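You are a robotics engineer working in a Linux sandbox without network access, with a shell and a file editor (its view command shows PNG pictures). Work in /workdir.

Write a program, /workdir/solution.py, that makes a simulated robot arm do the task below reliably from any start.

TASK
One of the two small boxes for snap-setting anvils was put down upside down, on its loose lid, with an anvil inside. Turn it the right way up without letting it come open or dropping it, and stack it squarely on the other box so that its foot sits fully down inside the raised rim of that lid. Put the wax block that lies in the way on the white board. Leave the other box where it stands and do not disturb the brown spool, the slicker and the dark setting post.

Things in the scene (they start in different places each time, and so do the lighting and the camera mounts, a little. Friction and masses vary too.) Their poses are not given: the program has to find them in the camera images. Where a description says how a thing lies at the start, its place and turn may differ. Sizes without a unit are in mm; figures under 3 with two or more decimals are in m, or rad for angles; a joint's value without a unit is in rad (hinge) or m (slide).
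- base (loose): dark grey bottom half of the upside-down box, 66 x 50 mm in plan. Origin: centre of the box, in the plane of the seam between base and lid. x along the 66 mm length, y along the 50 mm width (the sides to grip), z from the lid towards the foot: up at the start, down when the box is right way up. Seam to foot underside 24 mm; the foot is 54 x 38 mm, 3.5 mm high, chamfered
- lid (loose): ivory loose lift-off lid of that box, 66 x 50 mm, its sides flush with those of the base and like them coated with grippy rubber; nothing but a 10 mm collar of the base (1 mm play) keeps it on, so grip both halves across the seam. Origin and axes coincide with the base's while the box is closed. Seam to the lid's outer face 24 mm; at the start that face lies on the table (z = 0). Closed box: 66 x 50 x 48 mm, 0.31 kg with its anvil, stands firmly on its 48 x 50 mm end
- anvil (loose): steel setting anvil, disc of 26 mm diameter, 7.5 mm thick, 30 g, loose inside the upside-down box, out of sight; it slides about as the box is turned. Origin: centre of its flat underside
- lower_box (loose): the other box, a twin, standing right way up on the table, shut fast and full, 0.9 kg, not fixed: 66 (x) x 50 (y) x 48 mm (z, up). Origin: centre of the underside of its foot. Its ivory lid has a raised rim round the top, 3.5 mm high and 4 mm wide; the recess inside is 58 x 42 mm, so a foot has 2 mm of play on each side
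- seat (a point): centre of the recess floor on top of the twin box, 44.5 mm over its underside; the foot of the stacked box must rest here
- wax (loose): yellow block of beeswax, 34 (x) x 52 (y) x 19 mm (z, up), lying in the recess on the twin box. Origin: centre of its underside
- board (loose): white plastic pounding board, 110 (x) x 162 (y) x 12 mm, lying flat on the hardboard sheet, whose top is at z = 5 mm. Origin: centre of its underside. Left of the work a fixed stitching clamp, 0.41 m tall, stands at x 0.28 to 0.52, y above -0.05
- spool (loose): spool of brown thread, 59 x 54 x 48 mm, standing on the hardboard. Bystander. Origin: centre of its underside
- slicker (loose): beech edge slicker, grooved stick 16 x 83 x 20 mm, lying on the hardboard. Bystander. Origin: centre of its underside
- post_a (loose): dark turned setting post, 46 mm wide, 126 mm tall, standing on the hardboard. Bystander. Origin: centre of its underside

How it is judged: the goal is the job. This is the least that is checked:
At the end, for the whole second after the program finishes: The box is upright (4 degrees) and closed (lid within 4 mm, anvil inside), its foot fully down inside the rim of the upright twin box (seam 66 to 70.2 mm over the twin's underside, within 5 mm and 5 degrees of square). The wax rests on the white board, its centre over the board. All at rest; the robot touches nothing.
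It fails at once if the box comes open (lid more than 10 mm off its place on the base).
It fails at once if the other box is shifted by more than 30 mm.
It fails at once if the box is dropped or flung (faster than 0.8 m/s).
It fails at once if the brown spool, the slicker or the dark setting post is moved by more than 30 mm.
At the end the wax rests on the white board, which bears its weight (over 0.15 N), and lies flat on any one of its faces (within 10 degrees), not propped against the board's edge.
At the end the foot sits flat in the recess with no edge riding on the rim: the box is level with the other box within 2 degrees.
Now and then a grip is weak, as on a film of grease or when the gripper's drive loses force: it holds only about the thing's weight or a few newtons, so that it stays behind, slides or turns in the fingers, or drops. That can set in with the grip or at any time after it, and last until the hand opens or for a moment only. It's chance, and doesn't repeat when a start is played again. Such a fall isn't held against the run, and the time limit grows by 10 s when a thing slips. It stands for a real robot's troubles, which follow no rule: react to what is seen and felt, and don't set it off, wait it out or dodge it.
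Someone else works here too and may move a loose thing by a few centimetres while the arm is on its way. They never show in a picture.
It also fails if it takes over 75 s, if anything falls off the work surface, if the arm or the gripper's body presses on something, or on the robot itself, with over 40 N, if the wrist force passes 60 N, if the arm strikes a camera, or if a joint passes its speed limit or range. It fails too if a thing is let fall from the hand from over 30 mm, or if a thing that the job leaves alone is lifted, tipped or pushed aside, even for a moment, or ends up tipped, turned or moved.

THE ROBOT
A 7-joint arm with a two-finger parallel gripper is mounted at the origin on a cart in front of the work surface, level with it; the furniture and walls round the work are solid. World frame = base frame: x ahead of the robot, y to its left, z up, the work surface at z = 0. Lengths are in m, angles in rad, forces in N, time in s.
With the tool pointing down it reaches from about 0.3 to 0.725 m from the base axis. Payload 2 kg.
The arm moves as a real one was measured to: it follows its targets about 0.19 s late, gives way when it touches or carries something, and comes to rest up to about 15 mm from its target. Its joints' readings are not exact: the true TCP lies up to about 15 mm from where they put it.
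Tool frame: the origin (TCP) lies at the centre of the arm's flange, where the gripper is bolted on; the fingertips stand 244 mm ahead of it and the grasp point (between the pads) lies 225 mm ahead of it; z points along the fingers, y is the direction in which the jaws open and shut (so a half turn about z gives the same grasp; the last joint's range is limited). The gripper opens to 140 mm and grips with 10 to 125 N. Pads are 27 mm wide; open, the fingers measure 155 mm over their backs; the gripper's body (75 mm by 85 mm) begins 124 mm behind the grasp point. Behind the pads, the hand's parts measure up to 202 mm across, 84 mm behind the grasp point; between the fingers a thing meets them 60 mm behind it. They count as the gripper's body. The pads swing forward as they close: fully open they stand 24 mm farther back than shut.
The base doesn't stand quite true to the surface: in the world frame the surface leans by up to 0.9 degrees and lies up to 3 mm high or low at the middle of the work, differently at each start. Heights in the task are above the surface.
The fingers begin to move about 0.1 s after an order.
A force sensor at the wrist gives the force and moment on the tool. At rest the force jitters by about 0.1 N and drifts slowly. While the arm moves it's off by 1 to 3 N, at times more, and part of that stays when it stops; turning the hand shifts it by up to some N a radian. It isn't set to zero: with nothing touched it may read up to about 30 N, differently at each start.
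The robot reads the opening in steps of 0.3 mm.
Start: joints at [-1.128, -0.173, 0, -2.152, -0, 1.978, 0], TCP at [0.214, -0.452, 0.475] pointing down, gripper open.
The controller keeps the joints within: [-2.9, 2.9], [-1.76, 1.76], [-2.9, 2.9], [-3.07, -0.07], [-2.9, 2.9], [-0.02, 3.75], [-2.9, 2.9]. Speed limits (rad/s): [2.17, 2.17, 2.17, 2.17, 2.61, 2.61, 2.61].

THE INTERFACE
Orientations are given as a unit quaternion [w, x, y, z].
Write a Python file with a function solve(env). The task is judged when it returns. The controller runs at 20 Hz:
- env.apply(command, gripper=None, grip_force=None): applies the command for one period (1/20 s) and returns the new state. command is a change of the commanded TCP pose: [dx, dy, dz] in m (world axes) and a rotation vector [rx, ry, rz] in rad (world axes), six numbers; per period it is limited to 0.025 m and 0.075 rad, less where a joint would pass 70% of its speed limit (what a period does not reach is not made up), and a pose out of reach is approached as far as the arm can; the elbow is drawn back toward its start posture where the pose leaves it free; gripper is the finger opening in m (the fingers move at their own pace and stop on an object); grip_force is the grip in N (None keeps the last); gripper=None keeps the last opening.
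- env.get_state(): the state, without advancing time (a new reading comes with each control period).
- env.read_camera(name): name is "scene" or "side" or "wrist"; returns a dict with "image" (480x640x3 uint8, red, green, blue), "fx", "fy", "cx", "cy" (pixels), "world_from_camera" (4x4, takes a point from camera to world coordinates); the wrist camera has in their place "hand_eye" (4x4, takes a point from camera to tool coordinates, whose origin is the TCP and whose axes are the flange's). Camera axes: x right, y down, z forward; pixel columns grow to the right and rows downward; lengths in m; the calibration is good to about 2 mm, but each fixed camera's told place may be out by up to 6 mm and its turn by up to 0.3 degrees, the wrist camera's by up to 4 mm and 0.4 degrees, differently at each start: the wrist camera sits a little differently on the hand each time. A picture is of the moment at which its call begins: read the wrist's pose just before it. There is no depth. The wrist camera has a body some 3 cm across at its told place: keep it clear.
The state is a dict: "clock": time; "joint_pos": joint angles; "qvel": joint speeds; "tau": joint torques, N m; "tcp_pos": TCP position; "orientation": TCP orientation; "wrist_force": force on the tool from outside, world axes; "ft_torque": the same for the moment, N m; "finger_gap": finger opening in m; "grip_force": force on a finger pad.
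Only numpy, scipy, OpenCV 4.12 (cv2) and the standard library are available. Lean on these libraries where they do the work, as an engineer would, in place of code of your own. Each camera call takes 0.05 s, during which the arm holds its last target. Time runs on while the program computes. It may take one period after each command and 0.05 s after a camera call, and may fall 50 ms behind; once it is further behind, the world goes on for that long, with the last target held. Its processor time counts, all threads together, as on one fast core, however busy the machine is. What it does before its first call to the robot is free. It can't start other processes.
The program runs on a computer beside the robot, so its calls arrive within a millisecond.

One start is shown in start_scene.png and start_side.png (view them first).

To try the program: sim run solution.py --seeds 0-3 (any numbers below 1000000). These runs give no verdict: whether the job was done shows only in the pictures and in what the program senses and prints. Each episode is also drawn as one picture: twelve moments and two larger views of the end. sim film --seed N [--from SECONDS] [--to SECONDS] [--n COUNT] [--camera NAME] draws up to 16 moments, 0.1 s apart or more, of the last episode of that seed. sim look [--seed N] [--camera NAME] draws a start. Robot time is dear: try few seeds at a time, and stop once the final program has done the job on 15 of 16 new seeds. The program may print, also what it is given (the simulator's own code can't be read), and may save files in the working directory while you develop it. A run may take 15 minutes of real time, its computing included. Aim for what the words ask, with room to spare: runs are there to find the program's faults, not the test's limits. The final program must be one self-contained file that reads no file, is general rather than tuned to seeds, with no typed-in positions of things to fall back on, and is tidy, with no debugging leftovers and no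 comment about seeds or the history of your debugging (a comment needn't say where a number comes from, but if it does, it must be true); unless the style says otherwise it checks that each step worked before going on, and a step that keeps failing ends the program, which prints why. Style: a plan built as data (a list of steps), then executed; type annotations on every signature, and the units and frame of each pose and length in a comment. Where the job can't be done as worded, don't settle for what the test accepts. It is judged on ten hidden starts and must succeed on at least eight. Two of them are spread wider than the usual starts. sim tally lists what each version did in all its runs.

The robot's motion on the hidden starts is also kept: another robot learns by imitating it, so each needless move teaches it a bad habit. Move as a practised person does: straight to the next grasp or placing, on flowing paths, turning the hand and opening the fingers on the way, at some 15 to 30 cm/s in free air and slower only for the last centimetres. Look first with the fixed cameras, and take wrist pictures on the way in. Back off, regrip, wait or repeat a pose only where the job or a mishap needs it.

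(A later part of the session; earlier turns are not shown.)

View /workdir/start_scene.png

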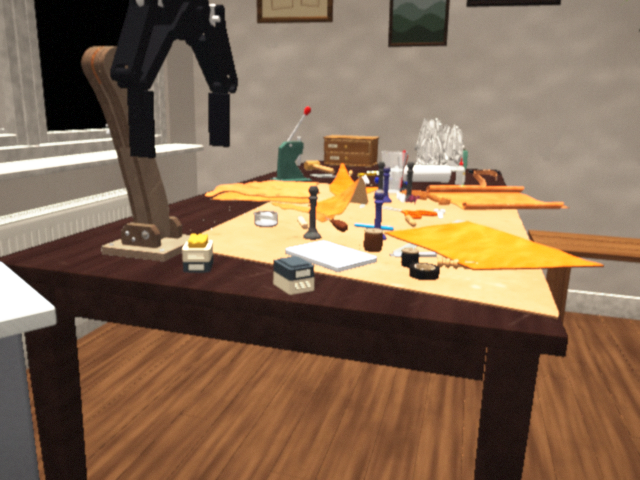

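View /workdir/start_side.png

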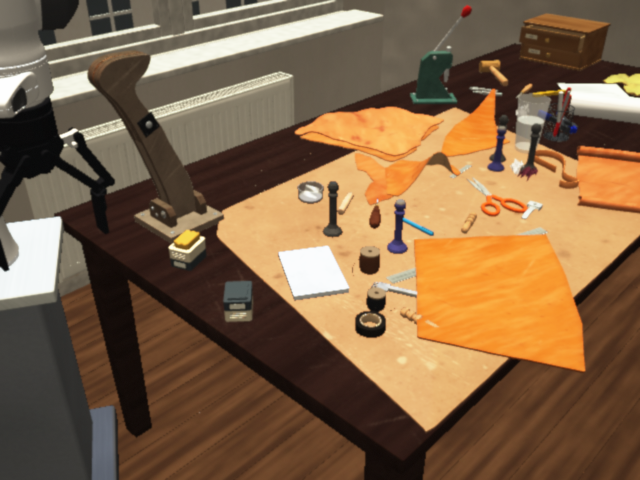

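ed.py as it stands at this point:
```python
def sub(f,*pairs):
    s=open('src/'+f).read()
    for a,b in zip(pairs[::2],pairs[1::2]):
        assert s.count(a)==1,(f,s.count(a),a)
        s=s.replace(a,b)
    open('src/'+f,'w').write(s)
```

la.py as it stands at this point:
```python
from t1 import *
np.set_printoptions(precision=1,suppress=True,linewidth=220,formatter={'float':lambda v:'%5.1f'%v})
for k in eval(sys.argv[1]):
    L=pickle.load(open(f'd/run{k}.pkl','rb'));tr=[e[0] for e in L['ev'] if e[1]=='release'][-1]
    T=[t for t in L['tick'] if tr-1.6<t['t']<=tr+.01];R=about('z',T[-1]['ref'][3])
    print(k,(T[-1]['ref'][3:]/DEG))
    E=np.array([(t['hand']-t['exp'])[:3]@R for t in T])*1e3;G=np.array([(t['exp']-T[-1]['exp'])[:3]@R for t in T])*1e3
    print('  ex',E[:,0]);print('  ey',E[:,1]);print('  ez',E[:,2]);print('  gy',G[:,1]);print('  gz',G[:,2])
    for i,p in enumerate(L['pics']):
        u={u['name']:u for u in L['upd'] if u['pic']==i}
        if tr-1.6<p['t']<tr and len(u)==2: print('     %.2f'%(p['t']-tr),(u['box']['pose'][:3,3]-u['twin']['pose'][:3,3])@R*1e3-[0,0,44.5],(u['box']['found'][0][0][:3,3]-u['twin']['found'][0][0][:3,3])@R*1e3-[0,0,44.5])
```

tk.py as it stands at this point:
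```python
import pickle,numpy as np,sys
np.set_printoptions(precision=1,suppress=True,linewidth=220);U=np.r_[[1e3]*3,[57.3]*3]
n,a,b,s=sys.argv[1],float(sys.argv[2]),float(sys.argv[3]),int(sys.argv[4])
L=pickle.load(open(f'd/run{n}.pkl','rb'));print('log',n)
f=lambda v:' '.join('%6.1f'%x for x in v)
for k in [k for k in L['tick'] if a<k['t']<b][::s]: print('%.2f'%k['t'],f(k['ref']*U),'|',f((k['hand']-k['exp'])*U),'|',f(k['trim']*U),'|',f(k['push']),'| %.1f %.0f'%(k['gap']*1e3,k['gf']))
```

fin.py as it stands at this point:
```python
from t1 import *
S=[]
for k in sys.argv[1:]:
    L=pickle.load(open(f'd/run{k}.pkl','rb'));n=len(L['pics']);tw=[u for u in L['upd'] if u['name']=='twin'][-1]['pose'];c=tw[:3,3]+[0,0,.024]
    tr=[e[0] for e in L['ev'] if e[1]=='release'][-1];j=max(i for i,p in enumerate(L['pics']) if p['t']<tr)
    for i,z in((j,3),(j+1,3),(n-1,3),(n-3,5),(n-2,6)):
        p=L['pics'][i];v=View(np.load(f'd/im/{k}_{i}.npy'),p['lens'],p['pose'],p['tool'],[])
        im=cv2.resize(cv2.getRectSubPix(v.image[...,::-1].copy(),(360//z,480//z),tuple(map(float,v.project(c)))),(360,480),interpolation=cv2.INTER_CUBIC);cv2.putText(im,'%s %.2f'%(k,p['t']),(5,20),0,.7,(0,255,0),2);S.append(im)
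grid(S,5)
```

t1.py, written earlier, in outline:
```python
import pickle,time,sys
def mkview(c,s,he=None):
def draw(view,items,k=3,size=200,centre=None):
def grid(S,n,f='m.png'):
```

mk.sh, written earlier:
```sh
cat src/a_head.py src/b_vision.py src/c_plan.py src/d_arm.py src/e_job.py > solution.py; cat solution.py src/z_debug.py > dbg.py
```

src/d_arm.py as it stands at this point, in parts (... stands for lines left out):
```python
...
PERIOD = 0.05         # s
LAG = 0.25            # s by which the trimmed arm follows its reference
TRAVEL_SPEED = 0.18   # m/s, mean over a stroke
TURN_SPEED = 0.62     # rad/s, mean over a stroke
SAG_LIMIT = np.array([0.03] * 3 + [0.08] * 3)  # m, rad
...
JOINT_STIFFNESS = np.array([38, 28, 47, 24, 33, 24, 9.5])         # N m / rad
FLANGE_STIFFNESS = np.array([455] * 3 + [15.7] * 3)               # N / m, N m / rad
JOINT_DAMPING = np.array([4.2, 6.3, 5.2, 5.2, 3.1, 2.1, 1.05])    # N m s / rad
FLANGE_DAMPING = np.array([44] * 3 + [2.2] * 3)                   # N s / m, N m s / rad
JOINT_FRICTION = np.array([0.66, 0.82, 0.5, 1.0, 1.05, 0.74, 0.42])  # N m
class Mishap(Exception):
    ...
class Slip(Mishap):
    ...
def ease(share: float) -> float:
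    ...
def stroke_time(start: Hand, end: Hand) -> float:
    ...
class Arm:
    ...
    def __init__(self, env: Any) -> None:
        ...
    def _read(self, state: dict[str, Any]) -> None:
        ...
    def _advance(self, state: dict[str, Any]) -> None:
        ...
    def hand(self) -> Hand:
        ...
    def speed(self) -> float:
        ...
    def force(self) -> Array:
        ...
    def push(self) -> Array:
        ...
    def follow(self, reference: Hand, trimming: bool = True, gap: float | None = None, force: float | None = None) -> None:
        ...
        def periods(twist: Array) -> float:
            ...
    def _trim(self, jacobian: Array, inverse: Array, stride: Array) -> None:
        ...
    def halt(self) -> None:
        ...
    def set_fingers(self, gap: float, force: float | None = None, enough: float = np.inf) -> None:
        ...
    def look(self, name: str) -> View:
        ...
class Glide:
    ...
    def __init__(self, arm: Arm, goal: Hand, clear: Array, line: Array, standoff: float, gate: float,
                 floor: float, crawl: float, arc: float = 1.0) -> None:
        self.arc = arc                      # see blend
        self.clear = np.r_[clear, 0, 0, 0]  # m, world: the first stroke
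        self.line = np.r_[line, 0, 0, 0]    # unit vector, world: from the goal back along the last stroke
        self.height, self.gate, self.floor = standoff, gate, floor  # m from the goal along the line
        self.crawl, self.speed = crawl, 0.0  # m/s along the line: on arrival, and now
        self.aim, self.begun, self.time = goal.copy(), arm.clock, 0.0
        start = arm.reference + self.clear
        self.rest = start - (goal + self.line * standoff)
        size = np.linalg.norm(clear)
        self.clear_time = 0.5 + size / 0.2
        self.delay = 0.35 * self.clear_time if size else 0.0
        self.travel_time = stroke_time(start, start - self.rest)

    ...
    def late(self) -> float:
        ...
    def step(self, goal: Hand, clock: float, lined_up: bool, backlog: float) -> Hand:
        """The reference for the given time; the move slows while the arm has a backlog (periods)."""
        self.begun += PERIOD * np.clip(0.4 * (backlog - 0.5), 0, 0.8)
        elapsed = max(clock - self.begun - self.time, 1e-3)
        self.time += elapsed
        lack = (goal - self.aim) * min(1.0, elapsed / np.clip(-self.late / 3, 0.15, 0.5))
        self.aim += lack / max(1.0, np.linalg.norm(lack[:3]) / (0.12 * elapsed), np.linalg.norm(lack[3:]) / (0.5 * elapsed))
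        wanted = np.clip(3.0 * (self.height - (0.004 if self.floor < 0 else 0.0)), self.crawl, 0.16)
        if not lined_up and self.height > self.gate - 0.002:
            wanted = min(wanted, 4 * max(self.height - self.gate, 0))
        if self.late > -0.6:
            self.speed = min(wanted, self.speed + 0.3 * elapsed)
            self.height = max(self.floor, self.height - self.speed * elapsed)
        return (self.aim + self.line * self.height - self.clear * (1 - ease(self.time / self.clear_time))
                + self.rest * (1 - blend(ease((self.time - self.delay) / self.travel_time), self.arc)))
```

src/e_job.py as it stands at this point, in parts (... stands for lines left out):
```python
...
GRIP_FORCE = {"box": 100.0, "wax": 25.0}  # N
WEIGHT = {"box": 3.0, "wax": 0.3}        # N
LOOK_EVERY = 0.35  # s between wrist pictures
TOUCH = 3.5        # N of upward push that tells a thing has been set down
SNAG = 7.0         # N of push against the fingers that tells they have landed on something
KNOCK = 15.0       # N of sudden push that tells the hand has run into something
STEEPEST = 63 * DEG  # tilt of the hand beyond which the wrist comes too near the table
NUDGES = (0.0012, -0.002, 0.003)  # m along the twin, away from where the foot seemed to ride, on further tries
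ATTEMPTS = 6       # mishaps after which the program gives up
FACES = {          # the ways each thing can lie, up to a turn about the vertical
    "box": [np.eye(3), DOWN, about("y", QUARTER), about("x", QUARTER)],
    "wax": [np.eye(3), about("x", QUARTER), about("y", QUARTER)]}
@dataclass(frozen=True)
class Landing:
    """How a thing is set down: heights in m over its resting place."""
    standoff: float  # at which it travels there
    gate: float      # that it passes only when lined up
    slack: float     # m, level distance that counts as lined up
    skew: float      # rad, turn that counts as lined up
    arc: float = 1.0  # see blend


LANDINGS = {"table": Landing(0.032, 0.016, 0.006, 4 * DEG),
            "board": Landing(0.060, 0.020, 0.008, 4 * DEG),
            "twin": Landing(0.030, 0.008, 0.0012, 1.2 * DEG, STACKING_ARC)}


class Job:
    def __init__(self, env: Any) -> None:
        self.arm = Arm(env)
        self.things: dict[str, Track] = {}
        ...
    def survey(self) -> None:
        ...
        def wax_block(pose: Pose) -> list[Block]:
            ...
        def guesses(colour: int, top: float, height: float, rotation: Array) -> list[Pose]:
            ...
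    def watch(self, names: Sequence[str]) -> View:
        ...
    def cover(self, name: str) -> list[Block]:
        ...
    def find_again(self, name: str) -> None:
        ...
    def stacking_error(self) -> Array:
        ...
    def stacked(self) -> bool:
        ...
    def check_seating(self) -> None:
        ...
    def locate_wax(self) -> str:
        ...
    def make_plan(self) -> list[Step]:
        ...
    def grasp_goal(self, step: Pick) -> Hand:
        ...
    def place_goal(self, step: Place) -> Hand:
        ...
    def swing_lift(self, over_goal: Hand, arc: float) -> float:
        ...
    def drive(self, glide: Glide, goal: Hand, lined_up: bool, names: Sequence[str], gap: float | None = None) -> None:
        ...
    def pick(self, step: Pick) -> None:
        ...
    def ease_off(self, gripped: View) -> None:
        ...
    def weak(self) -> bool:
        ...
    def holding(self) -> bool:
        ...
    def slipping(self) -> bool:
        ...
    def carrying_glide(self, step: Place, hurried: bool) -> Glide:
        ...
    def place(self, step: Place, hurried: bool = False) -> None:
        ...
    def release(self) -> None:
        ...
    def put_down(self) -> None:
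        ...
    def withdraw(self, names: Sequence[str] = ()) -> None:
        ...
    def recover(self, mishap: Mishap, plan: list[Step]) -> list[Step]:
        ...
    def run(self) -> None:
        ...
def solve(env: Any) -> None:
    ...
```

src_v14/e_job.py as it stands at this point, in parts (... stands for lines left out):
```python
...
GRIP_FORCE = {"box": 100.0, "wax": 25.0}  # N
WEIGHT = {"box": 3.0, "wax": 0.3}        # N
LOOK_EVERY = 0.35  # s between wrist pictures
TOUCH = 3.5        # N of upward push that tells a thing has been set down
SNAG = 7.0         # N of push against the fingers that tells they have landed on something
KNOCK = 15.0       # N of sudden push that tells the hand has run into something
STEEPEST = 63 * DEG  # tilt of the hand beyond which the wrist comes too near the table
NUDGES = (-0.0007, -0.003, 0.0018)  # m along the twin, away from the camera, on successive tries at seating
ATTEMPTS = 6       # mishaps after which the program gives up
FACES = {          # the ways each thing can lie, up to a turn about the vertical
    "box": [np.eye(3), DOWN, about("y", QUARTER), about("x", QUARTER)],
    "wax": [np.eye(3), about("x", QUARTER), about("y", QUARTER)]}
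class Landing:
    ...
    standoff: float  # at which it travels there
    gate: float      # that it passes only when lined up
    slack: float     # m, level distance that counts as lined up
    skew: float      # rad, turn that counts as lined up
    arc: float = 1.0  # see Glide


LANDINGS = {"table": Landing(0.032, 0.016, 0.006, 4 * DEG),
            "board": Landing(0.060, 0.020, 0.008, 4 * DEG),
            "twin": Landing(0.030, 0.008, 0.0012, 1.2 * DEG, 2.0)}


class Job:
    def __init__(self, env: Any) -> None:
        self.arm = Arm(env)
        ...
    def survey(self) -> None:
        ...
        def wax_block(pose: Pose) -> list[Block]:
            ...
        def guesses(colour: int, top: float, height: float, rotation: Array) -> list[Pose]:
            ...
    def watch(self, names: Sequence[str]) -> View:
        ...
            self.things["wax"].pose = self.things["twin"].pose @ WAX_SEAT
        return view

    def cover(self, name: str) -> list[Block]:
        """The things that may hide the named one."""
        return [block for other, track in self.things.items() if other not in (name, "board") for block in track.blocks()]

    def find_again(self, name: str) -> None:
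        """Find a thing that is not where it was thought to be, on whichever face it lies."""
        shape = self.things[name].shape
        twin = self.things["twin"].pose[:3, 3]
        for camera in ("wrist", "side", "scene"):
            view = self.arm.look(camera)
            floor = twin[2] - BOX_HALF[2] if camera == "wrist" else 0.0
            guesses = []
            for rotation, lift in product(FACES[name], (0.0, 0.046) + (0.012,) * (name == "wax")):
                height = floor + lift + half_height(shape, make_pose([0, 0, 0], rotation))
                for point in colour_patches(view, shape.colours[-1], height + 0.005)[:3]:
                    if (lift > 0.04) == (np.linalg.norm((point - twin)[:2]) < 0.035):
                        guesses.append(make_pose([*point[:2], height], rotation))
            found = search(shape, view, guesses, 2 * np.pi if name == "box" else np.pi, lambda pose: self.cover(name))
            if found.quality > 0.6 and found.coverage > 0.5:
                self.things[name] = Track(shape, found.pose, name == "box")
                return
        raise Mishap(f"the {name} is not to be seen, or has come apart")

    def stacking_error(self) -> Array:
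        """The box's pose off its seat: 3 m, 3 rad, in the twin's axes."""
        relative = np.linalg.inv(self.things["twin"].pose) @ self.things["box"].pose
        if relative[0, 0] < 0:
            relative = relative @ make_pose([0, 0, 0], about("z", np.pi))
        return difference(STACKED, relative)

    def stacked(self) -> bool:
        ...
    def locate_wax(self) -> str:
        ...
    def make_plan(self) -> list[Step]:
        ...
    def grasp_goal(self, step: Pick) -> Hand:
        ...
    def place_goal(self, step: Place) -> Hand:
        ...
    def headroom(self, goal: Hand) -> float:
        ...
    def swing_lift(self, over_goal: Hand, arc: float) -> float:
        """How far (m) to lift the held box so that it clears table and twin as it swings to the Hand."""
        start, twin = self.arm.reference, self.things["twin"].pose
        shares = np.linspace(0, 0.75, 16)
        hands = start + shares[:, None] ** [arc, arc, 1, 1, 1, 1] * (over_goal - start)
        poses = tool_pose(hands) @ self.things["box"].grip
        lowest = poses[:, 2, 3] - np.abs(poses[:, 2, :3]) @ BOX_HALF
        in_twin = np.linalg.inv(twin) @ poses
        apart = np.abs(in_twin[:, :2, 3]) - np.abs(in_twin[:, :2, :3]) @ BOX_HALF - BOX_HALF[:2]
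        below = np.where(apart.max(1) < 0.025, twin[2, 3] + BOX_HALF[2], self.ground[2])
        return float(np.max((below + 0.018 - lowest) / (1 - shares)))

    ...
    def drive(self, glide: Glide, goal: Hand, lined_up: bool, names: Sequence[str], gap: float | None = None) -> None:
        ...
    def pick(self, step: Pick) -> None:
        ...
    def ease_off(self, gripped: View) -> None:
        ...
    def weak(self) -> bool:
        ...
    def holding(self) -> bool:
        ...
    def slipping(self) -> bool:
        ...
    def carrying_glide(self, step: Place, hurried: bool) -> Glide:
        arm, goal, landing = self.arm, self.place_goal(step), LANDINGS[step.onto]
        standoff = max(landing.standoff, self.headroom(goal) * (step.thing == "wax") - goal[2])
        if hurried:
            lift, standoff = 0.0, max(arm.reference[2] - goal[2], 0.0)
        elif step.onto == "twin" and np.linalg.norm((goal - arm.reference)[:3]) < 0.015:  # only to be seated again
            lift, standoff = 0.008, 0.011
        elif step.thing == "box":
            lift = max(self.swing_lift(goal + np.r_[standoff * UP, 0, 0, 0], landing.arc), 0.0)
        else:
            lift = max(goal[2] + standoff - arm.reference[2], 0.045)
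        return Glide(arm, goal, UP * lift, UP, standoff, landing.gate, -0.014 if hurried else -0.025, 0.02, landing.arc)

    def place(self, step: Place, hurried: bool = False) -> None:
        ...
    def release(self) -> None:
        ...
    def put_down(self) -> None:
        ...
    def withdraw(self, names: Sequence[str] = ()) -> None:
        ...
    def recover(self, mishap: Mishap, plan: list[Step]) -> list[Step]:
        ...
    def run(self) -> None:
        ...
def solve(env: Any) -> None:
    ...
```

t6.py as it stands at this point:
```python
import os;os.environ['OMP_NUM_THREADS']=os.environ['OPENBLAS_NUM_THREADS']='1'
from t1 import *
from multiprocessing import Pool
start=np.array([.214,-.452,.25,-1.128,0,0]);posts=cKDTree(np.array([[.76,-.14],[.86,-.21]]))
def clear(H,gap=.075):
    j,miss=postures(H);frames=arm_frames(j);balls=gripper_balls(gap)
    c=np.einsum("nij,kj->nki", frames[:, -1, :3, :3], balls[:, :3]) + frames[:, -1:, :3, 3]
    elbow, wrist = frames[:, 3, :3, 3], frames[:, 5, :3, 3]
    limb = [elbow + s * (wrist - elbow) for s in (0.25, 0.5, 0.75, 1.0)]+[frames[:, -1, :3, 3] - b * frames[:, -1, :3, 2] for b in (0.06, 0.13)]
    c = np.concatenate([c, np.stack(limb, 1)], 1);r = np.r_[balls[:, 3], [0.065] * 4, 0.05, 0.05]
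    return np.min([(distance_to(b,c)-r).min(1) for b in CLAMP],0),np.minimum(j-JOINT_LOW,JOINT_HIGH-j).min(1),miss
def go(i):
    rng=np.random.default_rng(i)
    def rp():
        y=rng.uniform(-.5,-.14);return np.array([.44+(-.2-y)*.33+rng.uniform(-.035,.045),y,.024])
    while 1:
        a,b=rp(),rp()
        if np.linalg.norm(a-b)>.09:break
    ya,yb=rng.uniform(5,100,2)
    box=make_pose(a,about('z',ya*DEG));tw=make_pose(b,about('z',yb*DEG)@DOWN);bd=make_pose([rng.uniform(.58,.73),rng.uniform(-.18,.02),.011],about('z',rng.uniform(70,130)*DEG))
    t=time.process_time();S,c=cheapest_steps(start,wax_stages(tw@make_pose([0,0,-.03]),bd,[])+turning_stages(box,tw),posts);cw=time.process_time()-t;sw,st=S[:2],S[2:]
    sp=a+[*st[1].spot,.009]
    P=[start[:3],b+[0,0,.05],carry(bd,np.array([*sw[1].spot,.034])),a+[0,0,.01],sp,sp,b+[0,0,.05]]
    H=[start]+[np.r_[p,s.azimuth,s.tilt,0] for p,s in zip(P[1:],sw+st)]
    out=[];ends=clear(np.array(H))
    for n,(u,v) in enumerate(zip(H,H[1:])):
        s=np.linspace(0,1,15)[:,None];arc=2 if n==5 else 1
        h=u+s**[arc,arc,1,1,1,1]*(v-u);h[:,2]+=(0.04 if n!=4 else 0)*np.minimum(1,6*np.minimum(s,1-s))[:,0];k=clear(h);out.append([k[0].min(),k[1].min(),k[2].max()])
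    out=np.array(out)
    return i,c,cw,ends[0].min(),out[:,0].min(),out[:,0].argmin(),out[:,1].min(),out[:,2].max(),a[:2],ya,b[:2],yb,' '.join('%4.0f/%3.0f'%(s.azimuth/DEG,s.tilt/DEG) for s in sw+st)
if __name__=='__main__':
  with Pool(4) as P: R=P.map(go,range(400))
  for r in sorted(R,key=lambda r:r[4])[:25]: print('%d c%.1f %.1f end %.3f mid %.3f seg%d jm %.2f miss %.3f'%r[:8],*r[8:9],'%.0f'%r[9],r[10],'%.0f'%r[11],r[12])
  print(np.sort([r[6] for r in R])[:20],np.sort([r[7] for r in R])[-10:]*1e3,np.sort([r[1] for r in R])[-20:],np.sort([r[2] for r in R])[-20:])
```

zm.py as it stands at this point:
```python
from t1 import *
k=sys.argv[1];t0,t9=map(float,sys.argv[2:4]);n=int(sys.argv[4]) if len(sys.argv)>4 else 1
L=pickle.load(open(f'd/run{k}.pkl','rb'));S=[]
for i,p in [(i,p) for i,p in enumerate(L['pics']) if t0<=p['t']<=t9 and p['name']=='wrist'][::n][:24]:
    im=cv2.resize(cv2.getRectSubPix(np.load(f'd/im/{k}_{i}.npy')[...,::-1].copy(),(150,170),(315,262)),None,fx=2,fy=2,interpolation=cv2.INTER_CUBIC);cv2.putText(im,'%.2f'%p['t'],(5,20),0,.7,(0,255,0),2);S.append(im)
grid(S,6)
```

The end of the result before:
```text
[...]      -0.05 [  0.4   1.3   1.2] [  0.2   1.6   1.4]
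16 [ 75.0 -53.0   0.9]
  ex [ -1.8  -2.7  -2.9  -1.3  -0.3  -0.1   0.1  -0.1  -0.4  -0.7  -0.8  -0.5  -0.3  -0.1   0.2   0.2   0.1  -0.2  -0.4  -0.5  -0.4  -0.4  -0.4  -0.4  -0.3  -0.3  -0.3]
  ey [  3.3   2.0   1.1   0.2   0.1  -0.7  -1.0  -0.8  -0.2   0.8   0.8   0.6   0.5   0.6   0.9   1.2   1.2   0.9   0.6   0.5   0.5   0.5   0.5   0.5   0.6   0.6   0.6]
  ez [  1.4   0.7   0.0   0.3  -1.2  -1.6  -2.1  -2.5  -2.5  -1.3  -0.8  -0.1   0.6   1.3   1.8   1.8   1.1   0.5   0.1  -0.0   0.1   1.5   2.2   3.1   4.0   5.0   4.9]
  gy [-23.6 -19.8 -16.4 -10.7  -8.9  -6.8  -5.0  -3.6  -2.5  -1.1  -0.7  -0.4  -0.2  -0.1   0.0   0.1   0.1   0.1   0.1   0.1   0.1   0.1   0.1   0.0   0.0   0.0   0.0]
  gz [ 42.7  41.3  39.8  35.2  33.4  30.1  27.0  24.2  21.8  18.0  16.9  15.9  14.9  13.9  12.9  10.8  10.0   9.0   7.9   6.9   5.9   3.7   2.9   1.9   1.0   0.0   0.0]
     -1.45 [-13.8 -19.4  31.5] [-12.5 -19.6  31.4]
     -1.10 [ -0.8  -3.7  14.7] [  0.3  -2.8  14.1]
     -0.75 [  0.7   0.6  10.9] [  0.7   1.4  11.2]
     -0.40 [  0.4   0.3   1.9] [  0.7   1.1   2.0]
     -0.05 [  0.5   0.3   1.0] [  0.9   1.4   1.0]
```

```bash
cd /workdir; python3 - <<'E'
from ed import sub
sub('d_arm.py','floor: float, crawl: float, arc: float = 1.0) -> None:','floor: float, crawl: float, arc: float = 1.0, pace: float = 0.16) -> None:',
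'self.crawl, self.speed = crawl, 0.0  # m/s along the line: on arrival, and now','self.pace, self.crawl, self.speed = pace, crawl, 0.0  # m/s along the line: at most, on arrival, and now',
'self.crawl, 0.16)','self.crawl, self.pace)')
sub('e_job.py','    arc: float = 1.0  # see blend\n','    pace: float      # m/s, of the descent at most\n    arc: float = 1.0  # see blend\n',
'0.006, 4 * DEG)','0.006, 4 * DEG, 0.16)','0.008, 4 * DEG)','0.008, 4 * DEG, 0.16)','Landing(0.030, 0.008, 0.0012, 1.2 * DEG, STACKING_ARC)','Landing(0.036, 0.008, 0.0012, 1.2 * DEG, 0.035, STACKING_ARC)',
'''        return Glide(arm, goal, UP * lift, UP, standoff, landing.gate, -0.014 if hurried else -0.025, 0.02, landing.arc)''',
'''        floor = -0.014 if hurried else -0.025
        return Glide(arm, goal, UP * lift, UP, standoff, landing.gate, floor, 0.02, landing.arc, landing.pace)''','below + 0.018 - lowest','below + 0.015 - lowest')
E
sh mk.sh
mis(){ cat dbg.py > $1; cat >> $1 <<E

_pg = Job.place_goal; _cs = Job.check_seating
def _pg2(s, step):
    h = _pg(s, step)
    if step.onto == 'twin' and not s.rides: h[:3] += about('z', h[3]) @ np.array($2)
    return h
def _cs2(s):
    print('   check', s.held, (s.stacking_error() * np.r_[[1e3] * 3, [1 / DEG] * 3]).round(1), s.stacked())
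    if s.held and not s.rides: return
    _cs(s)
Job.place_goal = _pg2; Job.check_seating = _cs2
E
}
mis m1.py "[.003,0,0]"; mis m2.py "[-.003,0,0]"; sim run m1.py --seeds 11; sim run m2.py --seeds 12
```

```text
seed 11: ran (29.07 s, 0.32 s of it while the program computed)
  peaks (forces smoothed over 0.04 s; joint_speed as a share of its limit): {'wrist_N': 5.42, 'joint_speed': 0.51}
  printed:
    0.33 pick wax  -130/9 
    3.57 place wax board -130/9 
    6.67 release  
    6.92 pick box  -148/58 
       changed 0 gap 45.2 l0 -15.4 bite -14.3
    11.47 place box table -148/-32 
    14.92 release  
    15.12 pick box  -148/36 
       changed 0 gap 45.5 l0 16.2 bite -12.4
    18.62 place box twin 50/-54 
       check box [ 2.2 -0.2 -0.1 -0.2 -0.1 -0.1] True
    26.32 release  [ 2.2 -0.2 -0.1 -0.2 -0.1 -0.1]
    26.52 withdraw  
       check None [ 0.9 -0.1 -0.8 -0.  -0.2 -0.6] True
    Done: the wax is on the board and the box is stacked.
    end 27.6 open -0.0 wax on board [-38.  14.  27.] [ 0.9 -0.1 -0.8 -0.  -0.2 -0.6]
    log 17
seed 11 drawn, picture: /workdir/pics/film_32_11.png
1 run
seed 12: ran (34.62 s, 7.47 s of it while the program computed)
  peaks (forces smoothed over 0.04 s; joint_speed as a share of its limit): {'wrist_N': 8.5, 'joint_speed': 0.52}
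  printed:
    0.38 pick wax  -140/18 
    3.66 place wax board -80/18 
    6.01 release  
    6.26 pick box  -119/58 
       changed 0 gap 45.2 l0 -15.2 bite -13.9
    11.16 place box table -119/-32 
    14.21 release  
    14.41 pick box  -119/36 
       changed 0 gap 45.8 l0 14.8 bite -12.4
    17.31 place box twin 40/-54 
       check box [-3.5  0.1 -5.1 -0.2  0.7 -0.1] False
    23.96 release  [-3.5  0.1 -5.1 -0.2  0.7 -0.1]
    24.16 withdraw  
       check None [-4.1 -0.1 -5.1 -0.1 -0.2 -0.3] False
    At 25.3 s: the foot is not down in the recess.
    25.26 find_again box 
    At 26.1 s: the box is not to be seen, or has come apart.
    26.11 find_again box 
    At 27.5 s: the box is not to be seen, or has come apart.
    27.54 find_again box 
    At 28.8 s: the box is not to be seen, or has come apart.
    28.79 find_again box 
    At 30.0 s: the box is not to be seen, or has come apart.
    30.00 find_again box 
    At 31.3 s: the box is not to be seen, or has come apart.
    31.29 find_again box 
    At 32.6 s: the box is not to be seen, or has come apart.
    Giving up: after 6 more tries the box is not to be seen, or has come apart.
    end 32.6 open -0.0 wax on board [-40. -17.  30.] [-4.1 -0.1 -5.1 -0.1 -0.2 -0.3]
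    log 18
seed 12 drawn, picture: /workdir/pics/film_33_12.png
1 run
```

```bash
cd /workdir; python3 la.py "17,18"; python3 tk.py 17 18.6 26.4 6; python3 fin.py 17 18
```

View /workdir/m.png

```text
17 [ 51.8 -51.7  -0.3]
  ex [ -2.0  -1.7  -0.9   0.7   1.0   0.8   0.2  -0.4  -0.7  -0.6  -0.4  -0.4  -0.5  -0.6  -0.6  -0.3  -0.2  -0.1  -0.0  -0.0  -0.1  -0.3  -0.4  -0.3  -0.3  -0.4  -0.4]
  ey [ -1.0  -1.3  -1.1  -0.2  -0.1  -0.2  -0.6  -1.1  -1.3  -0.8  -0.3   0.1   0.4   0.6   0.7   0.6   0.7   0.7   0.9   1.0   1.1   0.9   0.5   0.3   0.2   0.1   0.1]
  ez [  1.8   0.8  -0.0  -0.7  -1.3  -1.0  -0.6  -0.0   0.6   1.5   1.2   0.7   0.3   0.1   0.0   0.5   0.5   0.7   0.8   0.9   0.9   0.8   1.4   2.5   3.4   4.4   4.4]
  gy [  2.5   2.0   1.6   0.9   0.7   0.6   0.4   0.4   0.3   0.3   0.3   0.2   0.2   0.2   0.2   0.2   0.2   0.1   0.1   0.1   0.1   0.1   0.0   0.0   0.0   0.0   0.0]
  gz [ 40.0  38.0  36.0  31.7  30.3  28.2  26.2  24.2  22.2  18.6  17.4  16.3  15.3  14.3  13.2  11.0  10.3   9.2   8.2   7.1   6.1   3.9   3.2   2.1   1.0   0.0   0.0]
     -1.45 [  3.7  -0.3  30.7] [  2.7  -0.4  31.4]
     -1.10 [  2.4  -1.1  18.0] [  2.0  -1.1  18.3]
     -0.75 [  2.4   0.9   8.6] [  1.6   0.9   9.1]
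     -0.40 [  2.8   1.3   2.5] [  1.5   1.2   3.2]
     -0.05 [  2.6   0.3   0.1] [  0.8   0.4   1.0]
18 [ 41.2 -51.3  -1.0]
  ex [  0.6  -0.3  -0.7  -0.1   0.4   0.8   0.9   0.6   0.2  -0.4  -0.7  -1.1  -1.2  -1.0  -0.6   0.1   0.3   0.2   0.2   0.1  -0.0  -0.1  -0.1  -0.3  -0.5  -0.5  -0.4]
  ey [  0.3  -0.1  -0.6  -1.1  -0.7  -0.7  -0.5  -0.5  -0.6  -0.7  -0.6  -0.6  -0.2   0.1   0.4   0.6   0.6   0.7   0.7   0.7   0.6   0.3   0.3   0.2   0.1   0.0   0.1]
  ez [  1.7   0.7   0.1   0.5   0.1   0.4   0.5   0.5   0.4   0.8   0.2  -0.1  -0.4  -0.4  -0.3   0.4   0.3   0.5   0.7   0.9   1.1   1.4   1.4   1.8   2.4   3.4   3.4]
  gy [-24.2 -20.9 -17.8 -12.4 -10.7  -8.5  -6.8  -5.3  -4.1  -2.4  -2.0  -1.5  -1.1  -0.8  -0.7  -0.4  -0.4  -0.3  -0.3  -0.2  -0.2  -0.1  -0.1  -0.1  -0.0   0.0   0.0]
  gz [ 35.5  35.5  35.6  34.1  33.4  31.7  30.0  28.2  26.5  22.6  21.3  19.4  17.6  15.8  14.3  11.4  10.4   9.2   8.1   7.0   6.0   3.7   3.0   2.0   1.0   0.0   0.0]
     -1.45 [ -9.6 -20.7  34.8] [ -9.6 -20.8  34.7]
     -1.10 [ -3.3  -4.7  28.0] [ -3.2  -4.7  28.0]
     -0.75 [ -3.5   0.2  15.5] [ -3.6  -0.2  15.7]
     -0.40 [ -2.5   0.9   8.6] [ -2.3   1.2   8.5]
     -0.05 [ -3.0   0.4   5.1] [ -3.2   0.0   5.4]
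log 17
18.67  490.2 -320.3   69.1 -147.8   36.0    0.0 |    0.9   -0.3   -0.5   -0.1    0.1    0.0 |   -1.2   -0.9    2.1    0.1   -0.1   -0.2 |   -0.5    0.6   -1.7 | 45.5 99
19.02  490.2 -320.3  102.3 -147.8   36.0    0.0 |    0.1    0.9   -4.4   -0.1   -0.0   -0.4 |   -1.5   -0.8    2.2    0.1   -0.1   -0.2 |   -0.3    0.4   -1.2 | 45.5 99
19.37  490.1 -320.6  146.7 -146.8   35.6    0.0 |    0.6    0.8   -1.2    0.1    0.1    0.0 |   -1.5   -0.8    2.4    0.1   -0.1   -0.2 |   -0.2   -0.2    0.3 | 45.5 99
19.72  490.0 -321.3  150.0 -142.1   33.4    0.1 |    0.7    0.4    0.8    0.0    0.1    0.2 |   -1.7   -0.9    2.3    0.1   -0.1   -0.2 |    0.0   -0.7    0.4 | 45.5 99
20.07  489.9 -322.9  148.1 -132.1   28.9    0.2 |   -0.1    0.2    2.4   -0.2    0.2    0.2 |   -1.7   -1.0    2.2    0.1   -0.1   -0.2 |   -0.6   -0.8   -0.5 | 45.5 99
20.42  490.8 -326.3  145.1 -116.6   22.0    0.2 |   -0.6    0.3    1.1   -0.2    0.4    0.2 |   -1.7   -1.0    2.1    0.1   -0.1   -0.2 |    0.9   -1.0    0.6 | 45.5 100
20.77  492.4 -332.7  141.3  -97.6   13.5    0.2 |    1.0    0.2    1.0   -0.4    0.4    0.4 |   -1.6   -1.0    2.1    0.1   -0.0   -0.2 |   -0.6   -0.3   -0.8 | 45.5 100
21.12  494.9 -342.4  137.3  -77.8    4.7    0.1 |    0.5   -0.5   -0.1   -0.8    0.5    0.1 |   -1.6   -1.0    2.1    0.1   -0.0   -0.2 |    0.6   -0.0    0.5 | 45.5 100
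21.47  499.1 -355.5  133.3  -57.8   -4.2   -0.2 |    2.6   -0.7   -0.8   -0.7    0.3    0.3 |   -1.6   -0.9    2.1    0.0   -0.0   -0.2 |    2.8    0.4    0.7 | 45.5 100
21.82  506.5 -372.0  129.7  -37.6  -12.9   -0.5 |    3.4    1.3    0.3   -0.6    0.2    0.4 |   -1.7   -0.9    2.1    0.0   -0.0   -0.2 |   -1.6    0.7    0.2 | 45.5 100
22.17  512.3 -386.1  127.4  -22.2  -19.6   -0.5 |    0.4    0.7    0.2   -0.6    0.3    0.4 |   -1.7   -0.9    2.1    0.0   -0.0   -0.2 |   -0.7   -0.3    1.3 | 45.5 100
22.52  515.7 -395.6  125.6  -12.8  -23.8   -0.5 |    0.5    2.3   -0.1   -0.3    0.3    0.2 |   -1.7   -0.9    2.1    0.0   -0.0   -0.2 |    0.9   -0.4   -1.0 | 45.5 100
22.87  518.3 -404.2  123.5   -4.5  -27.4   -0.5 |   -1.6    1.3    1.3   -0.2    0.3   -0.0 |   -1.7   -0.9    2.0    0.0   -0.1   -0.2 |    0.5   -0.2    1.0 | 45.5 100
23.22  521.1 -415.2  121.1    5.1  -31.6   -0.6 |   -0.8   -0.0    0.8   -0.2    0.5   -0.5 |   -1.7   -1.0    2.0    0.0   -0.1   -0.2 |   -0.6    0.3    0.3 | 45.5 100
23.57  525.1 -432.6  117.5   19.2  -37.7   -0.7 |   -2.1    4.6    0.9   -0.2    1.0    0.1 |   -1.7   -1.1    1.9    0.0   -0.1   -0.2 |    0.4    1.6   -0.8 | 45.5 100
23.92  529.2 -453.8  112.7   35.0  -44.3   -0.9 |    1.5    4.3    5.1   -0.8    0.1    0.2 |   -1.7   -1.1    1.9    0.0   -0.1   -0.2 |   -0.9   -0.1    0.9 | 45.5 100
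24.27  530.5 -468.8  108.8   45.5  -48.6   -1.1 |    0.3    2.1    2.8   -0.2    0.2    0.0 |   -1.7   -1.2    1.8    0.0   -0.1   -0.2 |    0.1   -2.0   -0.9 | 45.5 100
24.62  530.4 -476.7  101.0   50.6  -50.8   -0.9 |   -1.2    1.0    3.4    0.1    0.2    0.0 |   -1.8   -1.3    1.6    0.0   -0.1   -0.2 |   -0.5   -0.5    0.4 | 45.5 100
24.97  530.6 -479.1   86.9   52.0  -51.6   -0.7 |    0.6    0.4   -0.7    0.1    0.1   -0.1 |   -1.7   -1.1    1.3    0.1   -0.1   -0.2 |    0.2   -0.7   -0.3 | 45.5 100
25.32  530.9 -478.9   76.7   51.9  -51.7   -0.5 |    0.3   -0.9    1.5    0.2    0.1   -0.3 |   -1.9   -1.2    1.3    0.1   -0.1   -0.2 |    0.5   -0.2    0.0 | 45.5 100
25.67  531.2 -478.7   69.6   51.8  -51.7   -0.4 |   -0.7    0.1    0.5   -0.0    0.1    0.1 |   -1.8   -1.2    0.8    0.2   -0.1   -0.1 |   -0.3    0.6    0.4 | 45.5 100
26.02  531.5 -478.4   62.5   51.8  -51.7   -0.3 |   -0.9    0.3    0.8    0.2    0.1   -0.0 |   -1.7   -1.4    0.4    0.2   -0.1   -0.2 |    0.0   -0.2    0.5 | 45.5 100
26.37  531.5 -478.4   62.1   51.8  -51.7   -0.3 |   -0.2   -0.3    4.4    0.3    0.0   -0.3 |   -1.7   -1.3    0.8    0.2   -0.1   -0.2 |   -3.7   -0.0    5.7 | 45.5 100
```

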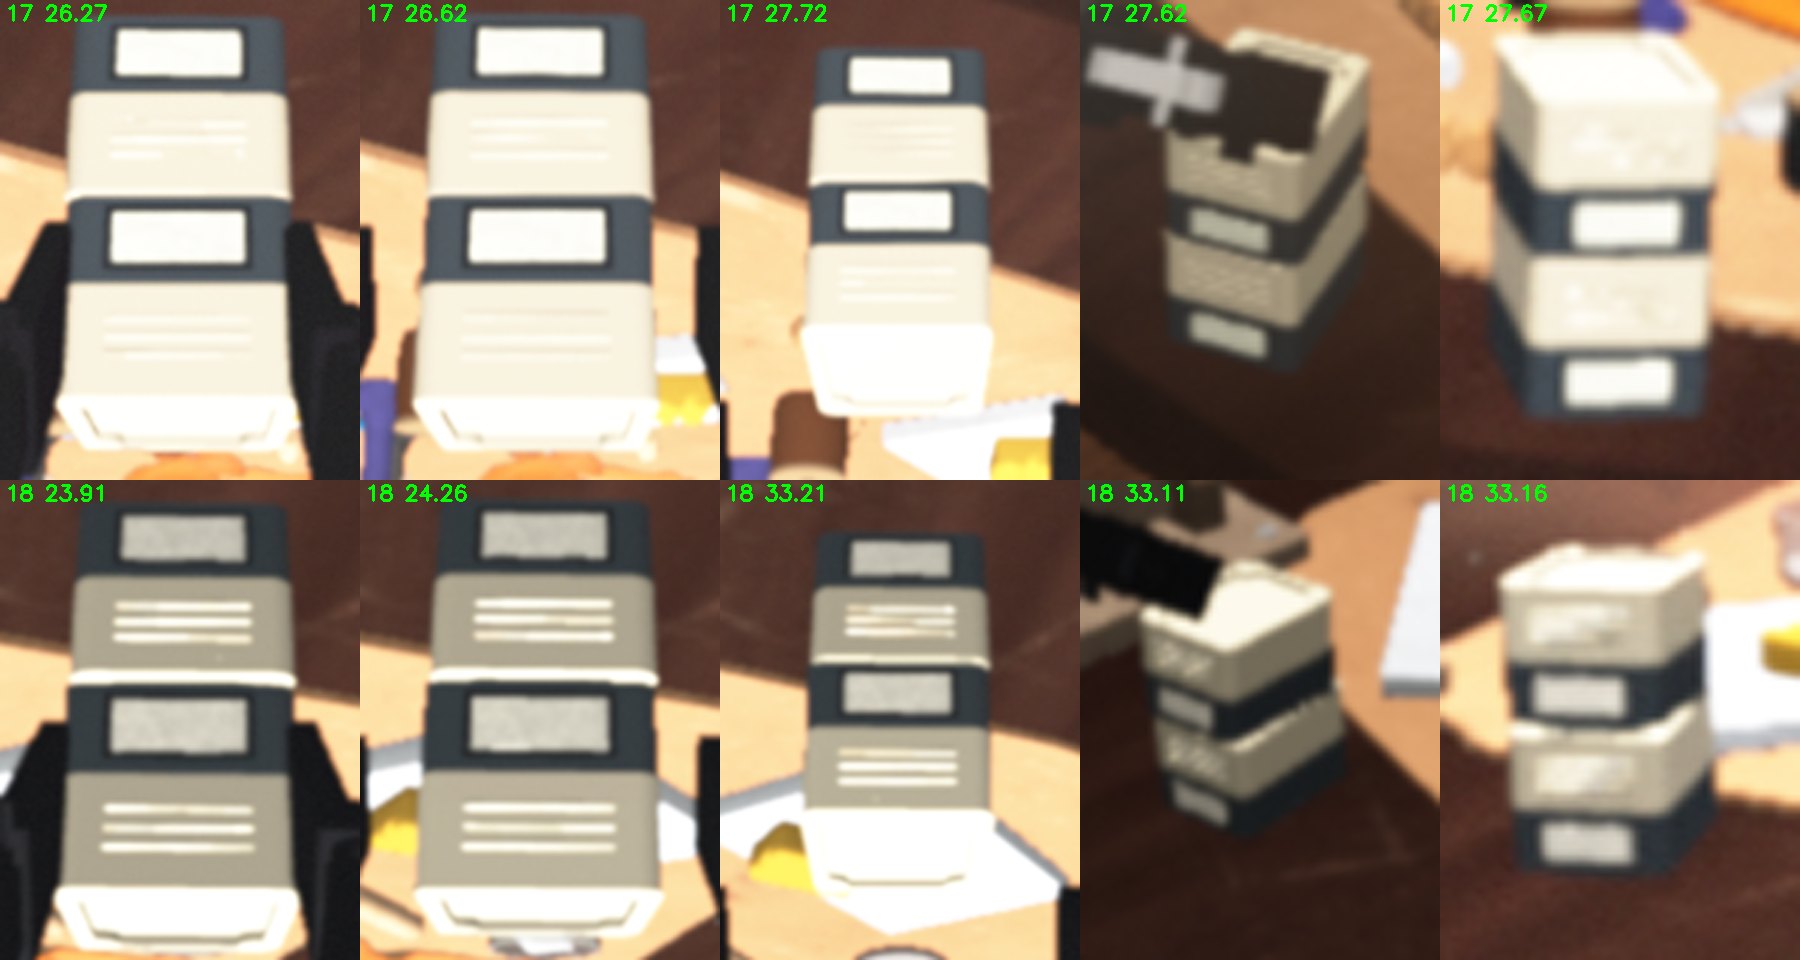

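```bash
cd /workdir; python3 - <<'E'
from ed import sub
s=open('src/e_job.py').read()
i=s.index('    def find_again');j=s.index('    def stacking_error')
s=s[:i]+'''    def find_again(self, name: str) -> None:
        """Find a thing that is not where it was thought to be, on whichever face it lies."""
        shape, twin = self.things[name].shape, self.things["twin"].pose[:3, 3]
        for camera in ("wrist", "side", "scene"):
            view, guesses = self.arm.look(camera), []
            floor = twin[2] - BOX_HALF[2] if camera == "wrist" else 0.0
            for rotation in FACES[name]:
                rest = floor + half_height(shape, make_pose([0, 0, 0], rotation))
                guesses.append(make_pose([*twin[:2], rest + BOX_HALF[2] + SEAT], rotation))
                for height in (rest, rest + BOARD_TOP) if name == "wax" else (rest,):
                    guesses += [make_pose(point, rotation) for point in colour_patches(view, shape.colours[-1], height)[:4]
                                if np.linalg.norm((point - twin)[:2]) > 0.04]
            found = search(shape, view, guesses, 2 * np.pi if name == "box" else np.pi, lambda pose: self.cover(name))
            if found.quality > 0.6 and found.coverage > 0.5:
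                self.things[name] = Track(shape, found.pose, name == "box")
                return
        raise Mishap(f"the {name} is not to be seen, or has come apart")

'''+s[j:]
open('src/e_job.py','w').write(s)
E
cat > fa.py <<'E'
import os;os.environ['OMP_NUM_THREADS']=os.environ['OPENBLAS_NUM_THREADS']='1'
from t1 import *
import t1
exec(open('src/e_job.py').read(),t1.__dict__)
from t1 import *
from multiprocessing import Pool
class A:
    def look(s,n):
        s.used=n
        if n not in s.v: raise Mishap('none')
        return s.v[n]
def V(k,i,L): p=L['pics'][i];return View(np.load(f'd/im/{k}_{i}.npy'),p['lens'],p['pose'],p['tool'],p['blocks'])
def go(a):
    k,name,when=a
    L=pickle.load(open(f'd/run{k}.pkl','rb'));n=len(L['pics']);ev=L['ev'];picks=[e[0] for e in ev if e[1]=='pick'];rel=[e[0] for e in ev if e[1]=='release'];pl=[e[0] for e in ev if e[1]=='place']
    if when in('wrist','side','scene'): v={'wrist':V(k,n-{'wrist':1,'side':3,'scene':2}[when],L)};t=99
    elif when in('side0','scene0'): v={'wrist':V(k,int(when=='scene0'),L)};t=pl[1]-1 if name=='box' else pl[0]-1
    else:
        t={'flat':pl[1]-2.3,'end':rel[-2]+.3,'end2':pl[-1]-1.5,'waxb':rel[0]+.8}[when];v={'wrist':V(k,max(i for i,p in enumerate(L['pics']) if p['t']<t),L)}
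    last=lambda nm:([u for u in L['upd'] if u['name']==nm and L['pics'][u['pic']]['t']<t] or [u for u in L['upd'] if u['name']==nm][:1])[-1]['pose']
    j=Job.__new__(Job);j.arm=A();j.arm.v=v
    j.things={nm:Track(sh,last(nm)) for nm,sh in dict(box=BOX,twin=BOX,wax=WAX,board=BOARD).items()}
    if when[-1]=='0': j.things['wax'].pose=j.things['twin'].pose@WAX_SEAT
    tru=j.things[name].pose;t0=time.process_time();R=[];_s=t1.search
    def se(*a): R.append(_s(*a));return R[-1]
    t1.search=se
    try: j.find_again(name);ok='ok  '
    except Mishap: ok='FAIL'
    t1.search=_s;P=R[0].pose
    return f'{k} {name} {when:6} {ok} q{R[0].quality:.2f} v{R[0].coverage:.2f} {np.round((P-tru)[:3,3]*1e3)} zdot {P[:3,2]@tru[:3,2]:.2f} xdot {abs(P[:3,0]@tru[:3,0]):.2f} {time.process_time()-t0:.1f}s'
if __name__=='__main__':
    C=[(k,n,w) for n,w in eval(sys.argv[2]) for k in eval(sys.argv[1])]
    with Pool(4) as P: print('\n'.join(P.map(go,C)))
E
python3 fa.py "12,13,14,15,17,18" "[('box',w) for w in 'wrist side scene side0 flat end end2'.split()]+[('wax',w) for w in 'side scene waxb side0'.split()]"
```

```text
12 box wrist  ok   q0.98 v1.00 [-0.  0. -0.] zdot 1.00 xdot 1.00 1.0s
13 box wrist  ok   q0.85 v0.94 [ 1. -0. -1.] zdot 1.00 xdot 1.00 1.1s
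14 box wrist  ok   q0.68 v1.00 [-2.  1. -0.] zdot 1.00 xdot 1.00 1.4s
15 box wrist  ok   q0.92 v1.00 [ 0.  0. -1.] zdot 1.00 xdot 1.00 1.3s
17 box wrist  ok   q0.80 v0.94 [-0. -0. -1.] zdot 1.00 xdot 1.00 1.5s
18 box wrist  ok   q0.65 v0.93 [ 0. -0. -1.] zdot 1.00 xdot 1.00 1.2s
12 box side   ok   q0.97 v1.00 [-0. -0.  0.] zdot 1.00 xdot 1.00 1.0s
13 box side   ok   q0.84 v0.94 [-0.  0. -1.] zdot 1.00 xdot 1.00 1.0s
14 box side   FAIL q0.34 v0.27 [1. 3. 0.] zdot -1.00 xdot 1.00 1.4s
15 box side   FAIL q0.30 v0.33 [8. 1. 8.] zdot -0.01 xdot 0.01 1.0s
17 box side   FAIL q0.44 v0.57 [  0. -12.  -0.] zdot -0.01 xdot 0.36 1.4s
18 box side   ok   q0.69 v0.91 [-2. 23. -5.] zdot 1.00 xdot 1.00 1.1s
12 box scene  ok   q0.96 v1.00 [-0.  0. -0.] zdot 1.00 xdot 1.00 1.0s
13 box scene  ok   q0.83 v1.00 [ 0.  0. -1.] zdot 1.00 xdot 1.00 1.0s
14 box scene  FAIL q0.41 v0.56 [ 88.  98. -45.] zdot 1.00 xdot 1.00 0.6s
15 box scene  FAIL q0.59 v0.96 [22. 18.  0.] zdot 1.00 xdot 1.00 0.4s
17 box scene  ok   q0.88 v1.00 [ 6. 12.  1.] zdot 1.00 xdot 1.00 1.4s
18 box scene  ok   q0.76 v1.00 [19. 29. -6.] zdot 1.00 xdot 1.00 1.6s
12 box side0  ok   q0.79 v1.00 [ 4. 18. -1.] zdot 1.00 xdot 1.00 1.4s
13 box side0  ok   q0.80 v1.00 [10. 13.  5.] zdot 1.00 xdot 1.00 1.4s
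14 box side0  ok   q0.69 v1.00 [ 3. 26. -0.] zdot 1.00 xdot 1.00 0.9s
15 box side0  ok   q0.64 v1.00 [6. 8. 1.] zdot 1.00 xdot 1.00 0.6s
17 box side0  ok   q0.81 v1.00 [ 4. 13.  3.] zdot 1.00 xdot 1.00 0.7s
18 box side0  ok   q0.79 v1.00 [ 2. 23. -4.] zdot 1.00 xdot 1.00 1.4s
12 box flat   ok   q0.75 v1.00 [-0. -0.  0.] zdot 1.00 xdot 1.00 1.4s
13 box flat   FAIL q0.27 v0.60 [ 85. 561.  12.] zdot -0.00 xdot 0.01 1.3s
14 box flat   ok   q0.86 v1.00 [-0. -0.  1.] zdot 1.00 xdot 1.00 1.1s
15 box flat   ok   q0.85 v1.00 [-0. -1.  1.] zdot 1.00 xdot 1.00 1.5s
17 box flat   ok   q0.79 v1.00 [-1. -1.  4.] zdot 1.00 xdot 1.00 1.5s
18 box flat   ok   q0.80 v1.00 [ 0.  1. -1.] zdot 1.00 xdot 1.00 1.5s
12 box end    ok   q0.89 v1.00 [-1. -1. -2.] zdot 1.00 xdot 1.00 1.3s
13 box end    ok   q0.97 v1.00 [-0.  0.  0.] zdot 1.00 xdot 1.00 1.0s
14 box end    ok   q0.96 v1.00 [-0. -0.  0.] zdot 1.00 xdot 1.00 1.3s
15 box end    ok   q0.96 v1.00 [-0.  0.  0.] zdot 1.00 xdot 1.00 1.2s
17 box end    ok   q0.79 v1.00 [0. 1. 1.] zdot 1.00 xdot 1.00 1.5s
18 box end    FAIL q0.43 v1.00 [ -9. -11. -12.] zdot 1.00 xdot 1.00 1.3s
12 box end2   FAIL q0.26 v0.98 [-145.   82.  -10.] zdot -0.02 xdot 0.01 1.1s
13 box end2   FAIL q0.20 v1.00 [-160.   98.   -3.] zdot 0.59 xdot 0.01 1.3s
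14 box end2   ok   q0.95 v1.00 [0. 0. 0.] zdot 1.00 xdot 1.00 1.2s
15 box end2   FAIL q0.31 v1.00 [-7. -0. -3.] zdot 0.00 xdot 0.00 0.9s
17 box end2   ok   q0.85 v1.00 [-0.  0.  1.] zdot 1.00 xdot 1.00 1.2s
18 box end2   FAIL q0.78 v0.22 [-32. 193.  41.] zdot 0.37 xdot 1.00 1.0s
12 wax side   ok   q0.96 v1.00 [ -5.  -9. -15.] zdot -1.00 xdot 1.00 0.3s
13 wax side   FAIL q0.00 v0.00 [-708.  158.  -43.] zdot -1.00 xdot 0.77 0.1s
14 wax side   ok   q0.97 v1.00 [  4.  61. -36.] zdot -1.00 xdot 1.00 0.2s
15 wax side   ok   q0.91 v1.00 [  7.  42. -34.] zdot -1.00 xdot 1.00 0.3s
17 wax side   ok   q0.96 v1.00 [  8.  52. -32.] zdot -1.00 xdot 1.00 0.3s
18 wax side   ok   q0.92 v1.00 [ -1.  54. -35.] zdot -1.00 xdot 1.00 0.3s
12 wax scene  ok   q0.94 v1.00 [ -5.  -9. -14.] zdot -1.00 xdot 1.00 0.3s
13 wax scene  FAIL q0.00 v0.00 [-708.  158.  -43.] zdot -1.00 xdot 0.77 0.1s
14 wax scene  ok   q0.93 v0.97 [ 30.  57. -19.] zdot -1.00 xdot 0.96 0.3s
15 wax scene  ok   q0.80 v1.00 [ 55.  70. -34.] zdot -1.00 xdot 1.00 0.3s
17 wax scene  ok   q1.00 v1.00 [ 39.  58. -33.] zdot -1.00 xdot 1.00 0.2s
18 wax scene  ok   q0.96 v1.00 [  4.  19. -18.] zdot -1.00 xdot 0.98 0.2s
12 wax waxb   ok   q1.00 v1.00 [-0. -0. -5.] zdot -1.00 xdot 1.00 0.3s
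13 wax waxb   ok   q0.96 v1.00 [-1. -1. -7.] zdot -1.00 xdot 1.00 0.2s
14 wax waxb   ok   q0.93 v1.00 [-0. -0. -5.] zdot -1.00 xdot 1.00 0.2s
15 wax waxb   ok   q1.00 v1.00 [ 0. -0. -2.] zdot -1.00 xdot 1.00 0.2s
17 wax waxb   ok   q0.92 v1.00 [-0. -1. -4.] zdot -1.00 xdot 1.00 0.2s
18 wax waxb   ok   q0.99 v1.00 [-0. -0. -3.] zdot -1.00 xdot 1.00 0.3s
12 wax side0  ok   q0.97 v0.54 [  2.  65. -27.] zdot -1.00 xdot 1.00 0.3s
13 wax side0  ok   q1.00 v0.54 [ 13.  54. -27.] zdot -1.00 xdot 1.00 0.2s
14 wax side0  ok   q0.99 v0.56 [ 11.  89. -44.] zdot -1.00 xdot 0.99 0.2s
15 wax side0  FAIL q1.00 v0.24 [ 11.  69. -44.] zdot -1.00 xdot 1.00 0.2s
17 wax side0  FAIL q0.97 v0.49 [  9.  51. -28.] zdot -1.00 xdot 1.00 0.2s
18 wax side0  ok   q0.97 v0.54 [ -1.  64. -27.] zdot -1.00 xdot 1.00 0.2s
```

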